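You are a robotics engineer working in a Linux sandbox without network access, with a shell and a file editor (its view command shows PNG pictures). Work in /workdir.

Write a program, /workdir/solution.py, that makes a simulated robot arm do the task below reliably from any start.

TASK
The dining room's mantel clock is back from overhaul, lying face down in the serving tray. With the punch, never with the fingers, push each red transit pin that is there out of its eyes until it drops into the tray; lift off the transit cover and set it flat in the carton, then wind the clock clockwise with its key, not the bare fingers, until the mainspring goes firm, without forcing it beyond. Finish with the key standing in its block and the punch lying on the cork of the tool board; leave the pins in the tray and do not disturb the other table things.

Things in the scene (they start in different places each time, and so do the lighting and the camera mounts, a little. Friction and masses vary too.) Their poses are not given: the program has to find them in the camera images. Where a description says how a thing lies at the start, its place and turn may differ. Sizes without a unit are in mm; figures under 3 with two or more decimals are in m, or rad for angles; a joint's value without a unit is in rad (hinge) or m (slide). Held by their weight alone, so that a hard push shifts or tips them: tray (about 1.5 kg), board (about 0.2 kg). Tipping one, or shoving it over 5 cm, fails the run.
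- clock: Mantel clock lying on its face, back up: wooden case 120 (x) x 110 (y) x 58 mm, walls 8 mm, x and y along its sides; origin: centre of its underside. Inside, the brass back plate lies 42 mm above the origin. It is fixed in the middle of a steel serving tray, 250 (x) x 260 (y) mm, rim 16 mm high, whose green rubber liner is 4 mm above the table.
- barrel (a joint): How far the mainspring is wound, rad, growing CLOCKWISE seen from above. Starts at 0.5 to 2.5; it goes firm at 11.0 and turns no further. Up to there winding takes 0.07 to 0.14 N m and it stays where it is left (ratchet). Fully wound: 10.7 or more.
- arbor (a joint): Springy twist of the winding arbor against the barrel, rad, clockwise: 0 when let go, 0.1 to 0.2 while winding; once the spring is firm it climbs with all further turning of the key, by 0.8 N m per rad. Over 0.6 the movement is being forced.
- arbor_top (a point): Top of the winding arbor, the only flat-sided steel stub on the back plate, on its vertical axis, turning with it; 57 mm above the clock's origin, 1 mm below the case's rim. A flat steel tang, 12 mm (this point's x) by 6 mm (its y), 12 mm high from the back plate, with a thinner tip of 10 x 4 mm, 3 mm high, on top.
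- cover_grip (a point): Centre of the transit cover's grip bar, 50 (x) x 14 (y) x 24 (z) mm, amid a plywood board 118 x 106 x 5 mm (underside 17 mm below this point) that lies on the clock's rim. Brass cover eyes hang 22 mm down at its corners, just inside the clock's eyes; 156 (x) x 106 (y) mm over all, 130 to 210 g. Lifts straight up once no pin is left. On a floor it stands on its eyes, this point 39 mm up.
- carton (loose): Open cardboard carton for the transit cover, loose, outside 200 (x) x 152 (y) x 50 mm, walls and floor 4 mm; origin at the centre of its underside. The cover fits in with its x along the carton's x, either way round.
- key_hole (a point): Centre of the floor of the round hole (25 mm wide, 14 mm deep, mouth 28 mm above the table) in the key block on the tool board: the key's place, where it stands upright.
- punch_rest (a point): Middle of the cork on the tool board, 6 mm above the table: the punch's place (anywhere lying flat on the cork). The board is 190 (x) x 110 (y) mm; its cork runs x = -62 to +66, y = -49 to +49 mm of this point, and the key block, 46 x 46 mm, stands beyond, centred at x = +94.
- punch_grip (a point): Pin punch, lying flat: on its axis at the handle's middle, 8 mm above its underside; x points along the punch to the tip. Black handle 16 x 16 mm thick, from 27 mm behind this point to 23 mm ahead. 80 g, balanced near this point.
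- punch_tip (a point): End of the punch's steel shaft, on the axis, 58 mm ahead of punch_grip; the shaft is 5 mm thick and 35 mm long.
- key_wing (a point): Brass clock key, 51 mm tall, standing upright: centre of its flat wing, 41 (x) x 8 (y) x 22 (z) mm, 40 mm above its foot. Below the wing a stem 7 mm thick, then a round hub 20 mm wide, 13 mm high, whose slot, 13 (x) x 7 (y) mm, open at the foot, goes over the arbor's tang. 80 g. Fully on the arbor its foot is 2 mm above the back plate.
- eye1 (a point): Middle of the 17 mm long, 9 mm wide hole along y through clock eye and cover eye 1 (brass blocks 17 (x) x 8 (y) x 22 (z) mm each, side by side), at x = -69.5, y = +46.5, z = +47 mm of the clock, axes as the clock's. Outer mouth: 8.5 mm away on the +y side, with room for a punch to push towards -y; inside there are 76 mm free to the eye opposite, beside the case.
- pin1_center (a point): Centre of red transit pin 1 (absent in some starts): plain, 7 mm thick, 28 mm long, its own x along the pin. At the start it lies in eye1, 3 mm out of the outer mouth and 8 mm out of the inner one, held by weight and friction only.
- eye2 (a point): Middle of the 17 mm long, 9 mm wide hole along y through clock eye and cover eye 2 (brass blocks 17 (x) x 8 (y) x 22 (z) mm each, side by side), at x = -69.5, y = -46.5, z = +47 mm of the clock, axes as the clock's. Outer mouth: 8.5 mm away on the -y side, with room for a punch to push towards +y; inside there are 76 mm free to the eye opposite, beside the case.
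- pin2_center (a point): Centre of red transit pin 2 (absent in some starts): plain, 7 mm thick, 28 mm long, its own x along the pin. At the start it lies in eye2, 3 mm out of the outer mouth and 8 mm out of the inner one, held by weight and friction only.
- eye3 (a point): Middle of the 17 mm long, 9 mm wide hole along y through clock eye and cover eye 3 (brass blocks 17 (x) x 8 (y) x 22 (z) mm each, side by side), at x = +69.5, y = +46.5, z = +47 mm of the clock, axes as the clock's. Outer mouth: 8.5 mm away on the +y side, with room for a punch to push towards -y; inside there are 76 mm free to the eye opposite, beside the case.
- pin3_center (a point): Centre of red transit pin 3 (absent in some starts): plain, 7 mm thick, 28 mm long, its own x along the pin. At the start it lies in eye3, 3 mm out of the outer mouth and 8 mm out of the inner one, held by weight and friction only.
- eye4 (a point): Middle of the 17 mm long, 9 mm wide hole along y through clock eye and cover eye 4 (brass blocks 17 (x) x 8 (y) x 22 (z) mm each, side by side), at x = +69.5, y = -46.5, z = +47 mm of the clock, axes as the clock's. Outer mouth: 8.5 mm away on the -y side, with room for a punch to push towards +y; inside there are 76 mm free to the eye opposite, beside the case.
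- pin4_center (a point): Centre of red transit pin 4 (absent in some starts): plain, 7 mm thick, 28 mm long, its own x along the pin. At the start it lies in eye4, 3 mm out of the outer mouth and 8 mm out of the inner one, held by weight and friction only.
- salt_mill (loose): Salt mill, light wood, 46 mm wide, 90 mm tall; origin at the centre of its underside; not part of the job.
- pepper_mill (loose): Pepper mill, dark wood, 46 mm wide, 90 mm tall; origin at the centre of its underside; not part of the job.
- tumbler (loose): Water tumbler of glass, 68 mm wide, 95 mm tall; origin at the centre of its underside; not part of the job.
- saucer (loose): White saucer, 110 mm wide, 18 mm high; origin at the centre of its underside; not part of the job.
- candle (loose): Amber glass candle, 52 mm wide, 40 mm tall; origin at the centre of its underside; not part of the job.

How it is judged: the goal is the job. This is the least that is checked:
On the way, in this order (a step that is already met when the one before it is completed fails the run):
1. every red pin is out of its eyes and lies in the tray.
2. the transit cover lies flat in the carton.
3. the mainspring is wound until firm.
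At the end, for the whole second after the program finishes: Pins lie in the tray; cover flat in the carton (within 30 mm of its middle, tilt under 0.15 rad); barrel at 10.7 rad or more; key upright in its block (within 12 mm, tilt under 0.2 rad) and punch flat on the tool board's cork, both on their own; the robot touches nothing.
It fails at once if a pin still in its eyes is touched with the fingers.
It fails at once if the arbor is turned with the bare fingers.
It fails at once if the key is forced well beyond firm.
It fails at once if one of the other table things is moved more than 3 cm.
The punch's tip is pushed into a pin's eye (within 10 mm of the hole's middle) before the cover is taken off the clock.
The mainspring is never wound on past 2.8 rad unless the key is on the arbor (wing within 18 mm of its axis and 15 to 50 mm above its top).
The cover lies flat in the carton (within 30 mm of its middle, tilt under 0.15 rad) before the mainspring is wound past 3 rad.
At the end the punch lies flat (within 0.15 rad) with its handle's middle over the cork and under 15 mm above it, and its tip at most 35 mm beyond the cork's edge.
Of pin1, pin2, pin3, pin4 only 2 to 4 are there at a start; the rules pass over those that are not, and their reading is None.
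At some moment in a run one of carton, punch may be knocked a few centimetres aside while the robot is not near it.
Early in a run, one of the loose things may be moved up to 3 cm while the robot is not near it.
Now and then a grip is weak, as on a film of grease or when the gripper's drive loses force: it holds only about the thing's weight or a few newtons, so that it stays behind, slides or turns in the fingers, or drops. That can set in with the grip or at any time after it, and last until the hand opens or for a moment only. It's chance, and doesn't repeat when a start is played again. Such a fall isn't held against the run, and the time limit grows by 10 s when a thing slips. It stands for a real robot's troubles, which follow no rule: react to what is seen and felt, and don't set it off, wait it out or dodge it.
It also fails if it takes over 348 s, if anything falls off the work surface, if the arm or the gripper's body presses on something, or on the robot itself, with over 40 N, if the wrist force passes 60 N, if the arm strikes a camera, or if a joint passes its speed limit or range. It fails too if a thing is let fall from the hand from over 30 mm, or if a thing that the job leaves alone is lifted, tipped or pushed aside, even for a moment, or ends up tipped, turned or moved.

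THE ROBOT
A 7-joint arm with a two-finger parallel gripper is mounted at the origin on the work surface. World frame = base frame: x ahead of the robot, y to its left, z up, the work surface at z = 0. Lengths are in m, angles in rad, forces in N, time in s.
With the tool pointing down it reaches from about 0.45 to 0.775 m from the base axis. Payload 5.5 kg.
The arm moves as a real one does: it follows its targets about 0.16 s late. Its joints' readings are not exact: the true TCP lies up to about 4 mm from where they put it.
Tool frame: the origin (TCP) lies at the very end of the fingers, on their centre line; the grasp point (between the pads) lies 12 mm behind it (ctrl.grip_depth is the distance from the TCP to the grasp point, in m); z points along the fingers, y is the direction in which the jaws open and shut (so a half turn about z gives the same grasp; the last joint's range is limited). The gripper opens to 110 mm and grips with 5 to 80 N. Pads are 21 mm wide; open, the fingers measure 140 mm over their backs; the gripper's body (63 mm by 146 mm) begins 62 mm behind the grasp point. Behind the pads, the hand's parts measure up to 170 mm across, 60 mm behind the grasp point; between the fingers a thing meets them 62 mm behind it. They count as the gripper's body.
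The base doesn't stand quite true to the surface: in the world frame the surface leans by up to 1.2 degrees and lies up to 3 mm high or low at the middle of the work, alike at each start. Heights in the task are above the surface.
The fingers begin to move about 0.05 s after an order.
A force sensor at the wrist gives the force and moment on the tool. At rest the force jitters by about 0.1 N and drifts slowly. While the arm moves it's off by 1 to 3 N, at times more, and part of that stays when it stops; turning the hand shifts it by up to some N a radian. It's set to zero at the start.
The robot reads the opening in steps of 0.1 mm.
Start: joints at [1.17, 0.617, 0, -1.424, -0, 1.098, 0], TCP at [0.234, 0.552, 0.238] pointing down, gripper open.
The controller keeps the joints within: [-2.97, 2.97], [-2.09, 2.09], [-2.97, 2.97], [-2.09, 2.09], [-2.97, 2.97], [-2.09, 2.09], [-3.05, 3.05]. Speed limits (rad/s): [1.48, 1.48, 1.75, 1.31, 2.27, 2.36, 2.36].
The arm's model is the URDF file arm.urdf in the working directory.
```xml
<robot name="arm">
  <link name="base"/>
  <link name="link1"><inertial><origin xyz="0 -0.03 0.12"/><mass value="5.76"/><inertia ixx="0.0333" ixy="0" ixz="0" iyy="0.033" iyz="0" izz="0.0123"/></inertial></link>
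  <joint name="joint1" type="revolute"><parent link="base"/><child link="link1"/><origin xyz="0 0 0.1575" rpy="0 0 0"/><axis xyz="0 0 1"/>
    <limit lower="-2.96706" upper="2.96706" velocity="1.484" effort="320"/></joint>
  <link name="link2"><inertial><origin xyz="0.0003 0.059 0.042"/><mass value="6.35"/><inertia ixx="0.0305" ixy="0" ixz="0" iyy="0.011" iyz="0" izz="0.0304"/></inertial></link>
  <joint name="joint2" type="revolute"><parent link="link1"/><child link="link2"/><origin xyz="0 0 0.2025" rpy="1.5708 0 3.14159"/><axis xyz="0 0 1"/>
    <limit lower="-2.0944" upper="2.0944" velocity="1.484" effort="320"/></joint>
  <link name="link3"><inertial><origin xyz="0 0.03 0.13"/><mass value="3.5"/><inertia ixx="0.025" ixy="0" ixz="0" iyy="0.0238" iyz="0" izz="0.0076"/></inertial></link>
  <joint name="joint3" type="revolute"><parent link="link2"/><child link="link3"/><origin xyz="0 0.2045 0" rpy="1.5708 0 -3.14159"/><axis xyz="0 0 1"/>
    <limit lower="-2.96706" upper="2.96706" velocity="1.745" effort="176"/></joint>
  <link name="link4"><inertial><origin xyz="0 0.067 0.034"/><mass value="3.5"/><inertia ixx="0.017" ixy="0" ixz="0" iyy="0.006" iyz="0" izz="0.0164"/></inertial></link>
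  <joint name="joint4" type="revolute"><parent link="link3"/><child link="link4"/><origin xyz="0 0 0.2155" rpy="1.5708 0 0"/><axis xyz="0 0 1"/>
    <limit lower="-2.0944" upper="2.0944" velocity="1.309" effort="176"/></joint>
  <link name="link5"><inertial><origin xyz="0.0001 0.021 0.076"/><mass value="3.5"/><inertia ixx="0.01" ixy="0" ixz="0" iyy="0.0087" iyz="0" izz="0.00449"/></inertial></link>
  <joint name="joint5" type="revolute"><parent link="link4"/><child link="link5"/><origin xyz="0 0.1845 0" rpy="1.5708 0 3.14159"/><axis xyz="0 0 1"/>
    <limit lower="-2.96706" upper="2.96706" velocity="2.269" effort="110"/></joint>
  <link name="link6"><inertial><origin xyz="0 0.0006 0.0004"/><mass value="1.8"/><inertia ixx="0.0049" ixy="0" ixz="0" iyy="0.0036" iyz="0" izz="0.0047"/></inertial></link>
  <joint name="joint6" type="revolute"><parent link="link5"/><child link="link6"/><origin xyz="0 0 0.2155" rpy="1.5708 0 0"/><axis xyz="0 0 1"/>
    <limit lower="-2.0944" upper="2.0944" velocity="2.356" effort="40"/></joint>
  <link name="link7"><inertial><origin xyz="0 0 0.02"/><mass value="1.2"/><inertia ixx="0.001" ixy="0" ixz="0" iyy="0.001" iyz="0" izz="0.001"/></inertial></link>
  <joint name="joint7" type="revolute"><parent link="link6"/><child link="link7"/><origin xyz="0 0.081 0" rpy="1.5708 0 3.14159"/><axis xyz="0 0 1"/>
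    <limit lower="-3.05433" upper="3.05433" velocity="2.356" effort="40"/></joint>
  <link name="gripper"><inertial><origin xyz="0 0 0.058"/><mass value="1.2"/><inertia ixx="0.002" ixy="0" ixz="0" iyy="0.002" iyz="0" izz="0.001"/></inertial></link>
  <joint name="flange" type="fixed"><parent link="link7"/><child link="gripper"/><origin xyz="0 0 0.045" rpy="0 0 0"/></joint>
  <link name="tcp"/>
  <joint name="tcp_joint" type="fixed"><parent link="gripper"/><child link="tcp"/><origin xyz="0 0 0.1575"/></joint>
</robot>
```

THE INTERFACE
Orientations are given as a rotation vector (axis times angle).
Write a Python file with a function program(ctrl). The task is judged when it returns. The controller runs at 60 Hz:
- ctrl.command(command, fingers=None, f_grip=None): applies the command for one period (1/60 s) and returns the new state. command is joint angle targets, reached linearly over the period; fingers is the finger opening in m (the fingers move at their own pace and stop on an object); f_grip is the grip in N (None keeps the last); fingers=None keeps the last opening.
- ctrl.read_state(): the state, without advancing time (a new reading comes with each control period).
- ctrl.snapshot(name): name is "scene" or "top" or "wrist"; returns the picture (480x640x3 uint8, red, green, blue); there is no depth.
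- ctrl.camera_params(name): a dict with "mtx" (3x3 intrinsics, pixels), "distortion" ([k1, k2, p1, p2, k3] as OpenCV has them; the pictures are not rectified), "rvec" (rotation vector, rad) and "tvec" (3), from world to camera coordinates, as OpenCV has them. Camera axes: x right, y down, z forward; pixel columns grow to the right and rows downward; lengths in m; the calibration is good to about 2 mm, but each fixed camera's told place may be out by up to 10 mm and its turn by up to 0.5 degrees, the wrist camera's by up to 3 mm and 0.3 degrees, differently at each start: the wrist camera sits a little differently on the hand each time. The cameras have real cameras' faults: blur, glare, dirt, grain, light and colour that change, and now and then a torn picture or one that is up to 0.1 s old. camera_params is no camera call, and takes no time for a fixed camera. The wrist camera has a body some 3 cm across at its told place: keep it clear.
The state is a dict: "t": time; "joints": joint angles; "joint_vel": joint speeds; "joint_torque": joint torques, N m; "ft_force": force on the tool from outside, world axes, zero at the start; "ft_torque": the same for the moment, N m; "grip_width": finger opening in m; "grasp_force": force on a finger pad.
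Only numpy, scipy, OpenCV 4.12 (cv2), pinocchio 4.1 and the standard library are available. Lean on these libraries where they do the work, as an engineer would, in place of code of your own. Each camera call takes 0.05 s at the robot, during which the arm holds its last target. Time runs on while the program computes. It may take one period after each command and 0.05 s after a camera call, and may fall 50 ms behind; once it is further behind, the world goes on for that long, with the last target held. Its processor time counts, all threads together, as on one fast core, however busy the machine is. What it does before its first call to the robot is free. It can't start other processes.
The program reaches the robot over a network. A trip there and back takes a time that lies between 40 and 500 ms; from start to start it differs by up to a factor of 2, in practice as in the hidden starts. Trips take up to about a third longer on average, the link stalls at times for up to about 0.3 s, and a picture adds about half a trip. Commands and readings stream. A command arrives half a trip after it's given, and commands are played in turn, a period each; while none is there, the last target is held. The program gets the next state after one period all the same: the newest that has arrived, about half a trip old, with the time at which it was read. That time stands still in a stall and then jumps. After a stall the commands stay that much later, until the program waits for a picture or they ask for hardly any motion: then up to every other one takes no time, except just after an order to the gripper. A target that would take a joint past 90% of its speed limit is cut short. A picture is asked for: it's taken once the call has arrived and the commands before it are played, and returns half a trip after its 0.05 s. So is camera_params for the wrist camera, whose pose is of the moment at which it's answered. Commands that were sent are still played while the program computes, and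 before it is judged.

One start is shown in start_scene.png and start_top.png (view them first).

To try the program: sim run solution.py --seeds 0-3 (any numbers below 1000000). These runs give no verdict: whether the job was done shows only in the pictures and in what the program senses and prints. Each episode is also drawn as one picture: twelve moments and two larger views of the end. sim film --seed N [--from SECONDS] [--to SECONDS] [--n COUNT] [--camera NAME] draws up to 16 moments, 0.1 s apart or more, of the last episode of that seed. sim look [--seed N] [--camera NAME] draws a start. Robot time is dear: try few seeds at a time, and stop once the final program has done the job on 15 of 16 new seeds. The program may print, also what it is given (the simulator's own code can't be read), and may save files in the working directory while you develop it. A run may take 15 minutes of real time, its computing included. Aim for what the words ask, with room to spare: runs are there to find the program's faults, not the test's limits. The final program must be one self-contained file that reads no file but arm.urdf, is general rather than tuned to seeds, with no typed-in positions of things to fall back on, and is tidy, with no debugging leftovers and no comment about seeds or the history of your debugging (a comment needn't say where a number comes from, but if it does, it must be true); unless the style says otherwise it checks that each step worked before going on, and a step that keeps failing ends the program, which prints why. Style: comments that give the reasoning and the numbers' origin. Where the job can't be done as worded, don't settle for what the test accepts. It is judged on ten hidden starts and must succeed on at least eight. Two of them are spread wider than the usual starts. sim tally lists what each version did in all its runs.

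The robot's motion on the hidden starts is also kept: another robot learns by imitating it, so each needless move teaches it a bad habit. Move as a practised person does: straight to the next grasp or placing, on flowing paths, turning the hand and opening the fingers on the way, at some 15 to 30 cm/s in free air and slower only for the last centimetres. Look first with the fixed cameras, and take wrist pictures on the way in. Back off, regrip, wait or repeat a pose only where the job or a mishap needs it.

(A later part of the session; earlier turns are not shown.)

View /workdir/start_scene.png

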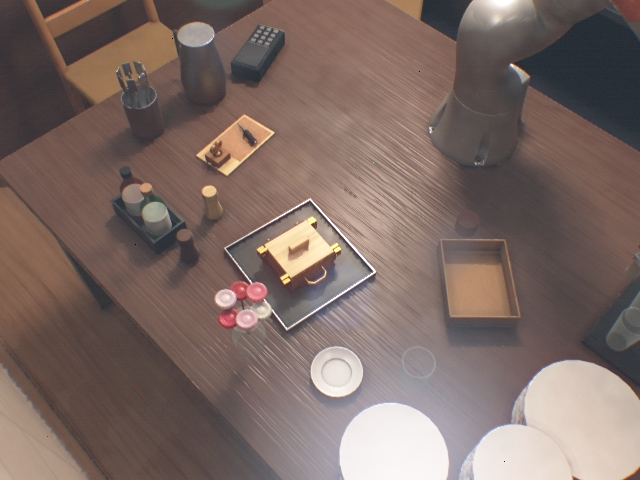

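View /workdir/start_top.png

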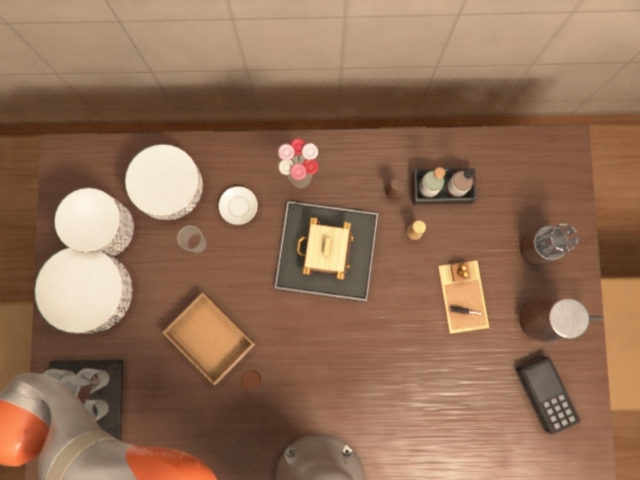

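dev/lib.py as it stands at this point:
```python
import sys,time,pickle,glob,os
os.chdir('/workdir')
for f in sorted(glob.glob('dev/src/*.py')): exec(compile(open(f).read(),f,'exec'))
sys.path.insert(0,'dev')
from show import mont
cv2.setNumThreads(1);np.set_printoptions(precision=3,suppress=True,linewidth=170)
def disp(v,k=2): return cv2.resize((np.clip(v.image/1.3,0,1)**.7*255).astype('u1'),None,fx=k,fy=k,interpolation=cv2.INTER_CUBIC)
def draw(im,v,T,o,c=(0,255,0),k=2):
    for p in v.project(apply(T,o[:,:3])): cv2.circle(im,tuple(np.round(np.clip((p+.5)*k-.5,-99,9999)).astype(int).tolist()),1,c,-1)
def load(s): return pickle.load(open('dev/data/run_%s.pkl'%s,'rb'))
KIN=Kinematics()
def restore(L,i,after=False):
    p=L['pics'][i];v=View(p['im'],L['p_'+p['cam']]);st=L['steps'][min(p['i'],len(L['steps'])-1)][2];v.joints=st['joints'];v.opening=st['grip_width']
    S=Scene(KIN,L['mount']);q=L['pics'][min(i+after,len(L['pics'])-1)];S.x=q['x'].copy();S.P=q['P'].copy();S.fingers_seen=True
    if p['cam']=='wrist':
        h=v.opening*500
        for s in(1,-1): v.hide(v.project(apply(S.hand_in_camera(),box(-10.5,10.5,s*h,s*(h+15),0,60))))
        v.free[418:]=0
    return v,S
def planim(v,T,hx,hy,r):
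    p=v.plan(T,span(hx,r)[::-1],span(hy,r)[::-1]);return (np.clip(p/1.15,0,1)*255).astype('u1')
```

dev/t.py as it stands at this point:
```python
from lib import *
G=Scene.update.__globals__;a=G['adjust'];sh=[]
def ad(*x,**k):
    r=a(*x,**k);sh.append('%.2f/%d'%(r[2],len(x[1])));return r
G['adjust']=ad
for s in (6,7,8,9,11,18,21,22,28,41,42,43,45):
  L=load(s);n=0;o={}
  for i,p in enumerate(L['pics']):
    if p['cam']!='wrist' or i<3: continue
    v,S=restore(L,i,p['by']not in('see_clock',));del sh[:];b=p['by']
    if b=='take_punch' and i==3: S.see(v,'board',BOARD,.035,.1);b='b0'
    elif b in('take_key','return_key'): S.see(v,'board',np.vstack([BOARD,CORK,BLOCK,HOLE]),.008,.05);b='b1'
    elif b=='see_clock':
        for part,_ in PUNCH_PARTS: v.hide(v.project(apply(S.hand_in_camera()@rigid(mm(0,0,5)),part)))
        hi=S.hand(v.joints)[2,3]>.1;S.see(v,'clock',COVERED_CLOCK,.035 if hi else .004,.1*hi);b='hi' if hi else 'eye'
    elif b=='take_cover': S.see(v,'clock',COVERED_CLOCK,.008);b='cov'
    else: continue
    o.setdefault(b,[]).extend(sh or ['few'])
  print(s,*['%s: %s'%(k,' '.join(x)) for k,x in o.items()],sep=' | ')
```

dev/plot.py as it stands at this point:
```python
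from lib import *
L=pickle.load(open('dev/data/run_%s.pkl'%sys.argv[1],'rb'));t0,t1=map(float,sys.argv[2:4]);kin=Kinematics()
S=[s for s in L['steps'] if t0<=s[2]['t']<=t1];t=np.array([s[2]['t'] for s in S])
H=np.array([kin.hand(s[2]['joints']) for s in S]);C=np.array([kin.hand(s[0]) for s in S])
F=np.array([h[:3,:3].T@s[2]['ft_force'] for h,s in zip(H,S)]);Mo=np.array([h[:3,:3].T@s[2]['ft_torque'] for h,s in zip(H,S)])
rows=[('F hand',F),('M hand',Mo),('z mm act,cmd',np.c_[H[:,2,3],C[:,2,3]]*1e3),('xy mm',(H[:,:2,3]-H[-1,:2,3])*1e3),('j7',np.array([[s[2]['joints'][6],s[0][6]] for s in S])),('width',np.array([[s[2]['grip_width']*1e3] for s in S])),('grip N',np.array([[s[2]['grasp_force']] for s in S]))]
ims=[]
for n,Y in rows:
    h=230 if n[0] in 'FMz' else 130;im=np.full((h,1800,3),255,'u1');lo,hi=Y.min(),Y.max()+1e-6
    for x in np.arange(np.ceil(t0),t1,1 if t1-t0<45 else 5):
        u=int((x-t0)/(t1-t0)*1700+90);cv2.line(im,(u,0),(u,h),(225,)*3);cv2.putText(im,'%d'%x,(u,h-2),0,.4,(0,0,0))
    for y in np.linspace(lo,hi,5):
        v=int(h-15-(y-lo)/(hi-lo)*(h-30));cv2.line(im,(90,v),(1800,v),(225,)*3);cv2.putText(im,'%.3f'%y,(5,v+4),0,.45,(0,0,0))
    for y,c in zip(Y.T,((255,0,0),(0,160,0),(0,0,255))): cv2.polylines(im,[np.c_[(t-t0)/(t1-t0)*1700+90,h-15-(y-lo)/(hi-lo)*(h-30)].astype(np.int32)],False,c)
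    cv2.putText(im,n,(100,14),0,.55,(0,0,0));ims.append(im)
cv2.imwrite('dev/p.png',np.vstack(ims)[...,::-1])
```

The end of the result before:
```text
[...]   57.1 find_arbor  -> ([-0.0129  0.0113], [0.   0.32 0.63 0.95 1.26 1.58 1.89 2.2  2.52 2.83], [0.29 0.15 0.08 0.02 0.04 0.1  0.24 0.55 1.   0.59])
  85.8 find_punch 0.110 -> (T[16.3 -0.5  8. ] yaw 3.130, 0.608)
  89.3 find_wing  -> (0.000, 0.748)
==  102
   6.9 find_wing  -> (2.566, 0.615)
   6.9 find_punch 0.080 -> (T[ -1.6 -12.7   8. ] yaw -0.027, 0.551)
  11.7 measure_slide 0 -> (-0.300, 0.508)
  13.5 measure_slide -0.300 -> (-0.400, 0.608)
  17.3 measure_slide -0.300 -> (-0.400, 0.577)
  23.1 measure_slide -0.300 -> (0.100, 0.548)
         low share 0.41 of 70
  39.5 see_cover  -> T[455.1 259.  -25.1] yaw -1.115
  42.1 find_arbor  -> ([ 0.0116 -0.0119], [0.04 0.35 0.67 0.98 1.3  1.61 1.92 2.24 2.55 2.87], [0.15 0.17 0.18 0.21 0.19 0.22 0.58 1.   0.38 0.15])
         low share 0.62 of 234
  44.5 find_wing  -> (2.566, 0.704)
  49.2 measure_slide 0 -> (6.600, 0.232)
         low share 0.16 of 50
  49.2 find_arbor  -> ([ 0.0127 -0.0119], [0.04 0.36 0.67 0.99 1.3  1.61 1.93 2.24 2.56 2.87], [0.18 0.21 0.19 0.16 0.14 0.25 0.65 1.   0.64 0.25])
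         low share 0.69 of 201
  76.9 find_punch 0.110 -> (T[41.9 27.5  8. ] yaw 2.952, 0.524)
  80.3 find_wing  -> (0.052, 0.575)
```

```bash
cd /workdir/dev; cat > t.py <<'E'
from lib import *
ims=[]
for s in (100,101,102,18):
  L=load(s)
  for i,p in enumerate(L['pics']):
    if p['by']=='fit_and_wind':
        v,S=restore(L,i);z=S.zoom(v);im=disp(v,1);T=S.hand_in_camera()@rigid(mm(0,0,11))
        ims.append(im);im=disp(v,4);draw(im,z,T,silhouette(z,T,KEY_HUB),k=4);ims.append(im[900:1380,960:1600])
mont(ims,4)
E
python3 t.py
```

View /workdir/dev/m.png

View /workdir/pics/film_45_102.png

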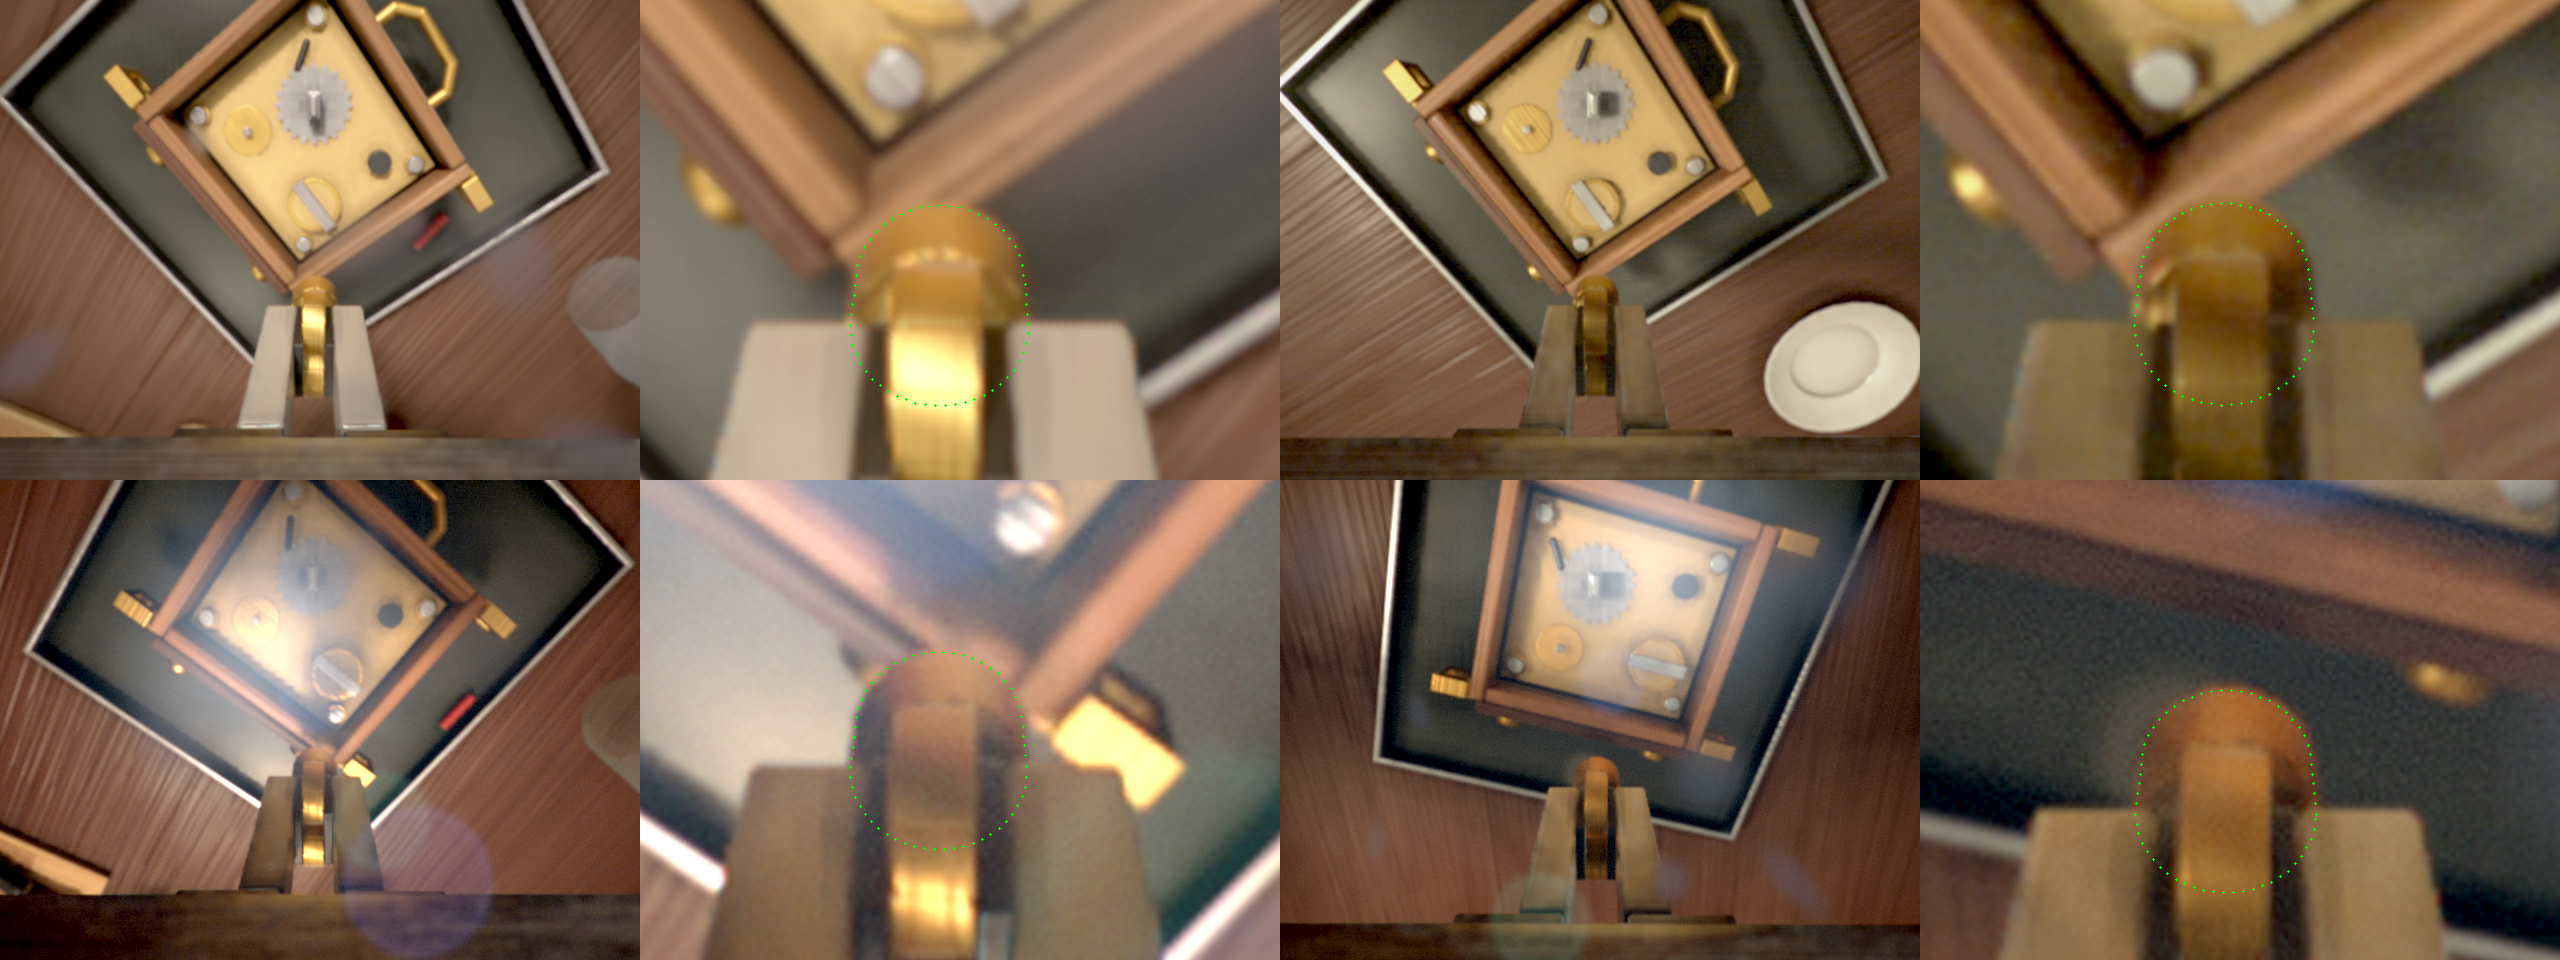

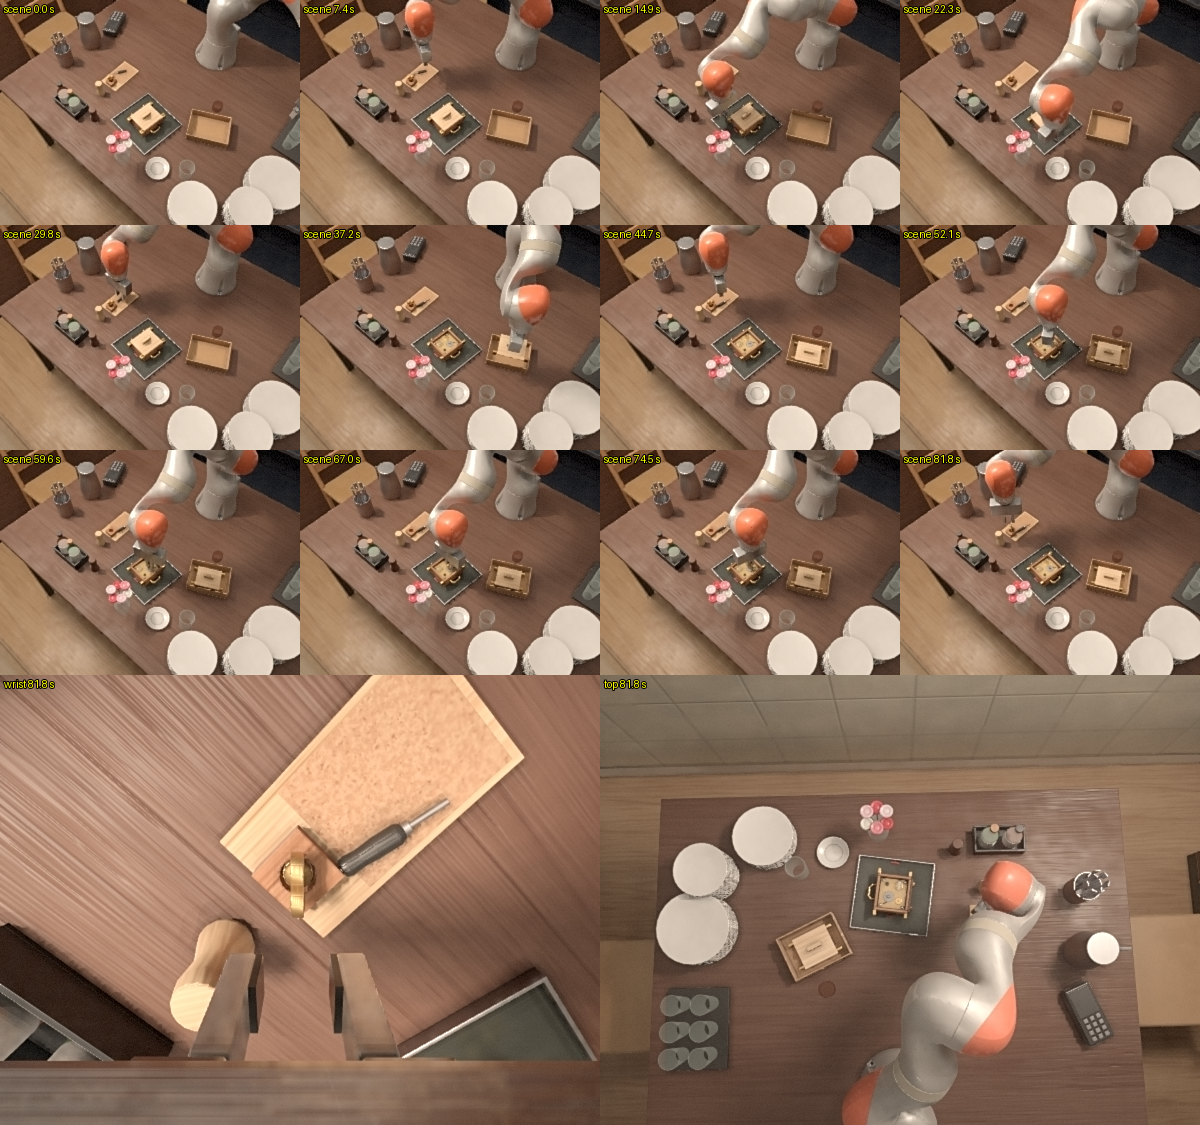

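```bash
cd /workdir/dev; python3 plot.py 100 57 86; sed -n '/    def turning/,$p' src/f_job.py
```

View /workdir/dev/p.png

```text
    def turning(self, angle, spin):
        """Legs that turn the hand clockwise by angle about the key's axis."""
        key = self.arm.aim() @ self.held
        return [(at(key, yaw=-part) @ inverse(self.held), NEAR, spin)
                for part in np.linspace(0, angle, 2 + int(abs(angle) / 0.4))[1:]]

    def wind(self):
        """Wind in strokes as long as joint 7 allows, until the spring is felt to be firm.

        Returns False, still holding the key, if it turns idly and so cannot be on the tang.
        """
        arm = self.arm
        up = self.scene.pose("clock")[:3, 2]
        arm.squeeze(FIRM)
        zero = arm.mean("ft_torque", 10) @ up

        def torque():
            return arm.mean("ft_torque") @ up - zero

        def prised():       # a weak grip lets the wing lever the fingers apart
            return arm.state["grip_width"] > arm.holding + 1.5 * MM

        def idle():         # by 0.7 rad all play and twist are taken up, and winding needs 0.07 N m
            return self.turned == 0 and 0.7 < arm.state["joints"][6] - start < 1.0 \
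                and arm.mean("ft_torque", 10) @ up - zero < 0.035

        def outrun():       # should the link stall, stay within 0.2 rad of what has been felt
            return self.turned + arm.target[6] - start > 8.4 and arm.target[6] - arm.state["joints"][6] > 0.2

        for _ in range(10):
            start = arm.target[6]
            room = TWIST_LIMIT - 0.02 - twist_for(arm.aim())
            # The barrel starts at 2.5 at most and goes firm at 11, so 8 rad can be wound briskly.
            brisk = np.clip(8.0 - self.turned, 0, room)
            legs = self.turning(room, 0.4)
            count = round(len(legs) * brisk / room)
            legs = [(T, speed, 1.6) for T, speed, _ in legs[:count]] + legs[count:]
            # Winding takes 0.14 N m at most, and forcing begins at 0.48 N m (0.6 rad of twist).
            arm.move(*legs, guard=lambda: torque() > 0.2 or prised() or idle(), hold=outrun, ease=0.3)
            if idle() and not prised():
                return False
            slipped, felt = prised(), arm.state["joints"][6]
            if slipped:
                felt = next((state["joints"][6] for state in reversed(arm.recent)
                             if state["grip_width"] < arm.holding + 0.3 * MM), start)
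            elif torque() > 0.2:
                arm.move(*self.turning(felt + 0.05 - arm.target[6], 1.0), ease=0.1)
                arm.wait(0.35)
            # Let go, the arbor springs back by its twist, 1 rad for 0.8 N m.
            twist = 0.1 if slipped else np.clip(torque() / 0.8, 0, 0.45)
            back = arm.target[6] - felt + twist if slipped else twist
            self.turned += arm.target[6] - start - back
            if not slipped and torque() > 0.19 and self.turned > 7.5:
                return arm.move(*self.turning(-back - 0.1, 1.0), ease=0.25)
            if self.turned > 14:
                break
            arm.release(0.054)      # the 41 mm wing passes between the fingers
            half_turn = np.pi * (twist_for(arm.aim()) - back - np.pi > -TWIST_LIMIT)
            arm.move(*self.turning(-back - half_turn, 1.65), ease=0.35)
            arm.wait(0.2)
            zero = arm.mean("ft_torque", 10) @ up
            self.regrip_key()
        raise Failure("the mainspring does not go firm")

    def regrip_key(self):
        """Grip the key where it stands on the arbor."""
        arm = self.arm
        axis = seen_from(self.scene.pose("clock"), arm.aim())[2]
        depth = KEY_SEATED + 40 - axis
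        if abs(depth - KEY_GRIP) > 3:
            arm.move((at(arm.aim(), z=depth - KEY_GRIP), SLOW), ease=0.25)
            arm.wait(0.2)
            depth = KEY_GRIP
        self.held[2, 3] = depth * MM
        if not arm.grasp(0.008):
            raise Failure("the key's wing is not between the fingers")

    def return_key(self):
        arm, scene = self.arm, self.scene

        def rest():     # 1 mm above the hole's floor, the camera turned so that it sees the cork too
            return arm.easiest([at(scene.pose("board"), 94, 0, KEY_PLACE[2] + 1, turn) @ inverse(self.held)
                                for turn in np.pi * np.arange(0.5, 1.6, 0.125)])

        for _ in range(TRIES):
            seat = arm.aim()
            try:
                arm.pick_up(arm.arch(at(rest(), z=75), after=[(at(seat, z=14), SLOW), (at(seat, z=40), NEAR)]))
                break
            except Slipped:
                if seen_from(seat, arm.lost_at)[2] > 45:
                    raise Failure("the key has dropped on its way back") from None
                arm.release(0.03)
                arm.lower(seat, 30)
                self.regrip_key()
        else:
            raise Failure("the key does not come off the arbor")
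        hub = [apply(self.held, KEY_HUB[0][0])]
        view = arm.observe("the tool board", lambda view: self.see_board(view) and view, hub)
        # A knock happens only while the robot is away, so what is seen now holds to the end.
        punch = self.see_punch(view, at(scene.pose("board"), 2), 0.11)
        if arm.lower(rest(), 35) > 10:      # the hole is 14 mm deep
            raise Failure("the key does not go into its block")
        arm.release(0.03)
        if punch is not None:
            self.punch = punch
            if not self.punch_on_cork():
                return
        key = arm.aim() @ self.held
        arm.move((at(arm.aim(), z=30), NEAR), (at(arm.aim(), -20, 0, 80), FAST))
        arm.observe("the key standing in its block", lambda view: find_wing(
            scene.zoom(view), scene.world_in_camera(view) @ key)[1] > 0.25)
        if punch is None:
            arm.lost_at = self.punch
            self.punch = self.look_for("the punch", self.see_lost_punch)


def program(ctrl):
    cv2.setNumThreads(1)    # computing time is counted over all threads
    try:
        Job(ctrl).run()
        print("Done: pins in the tray, cover in the carton, clock wound, key and punch put back.")
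    except Failure as reason:
        print("Stopped:", reason)
```

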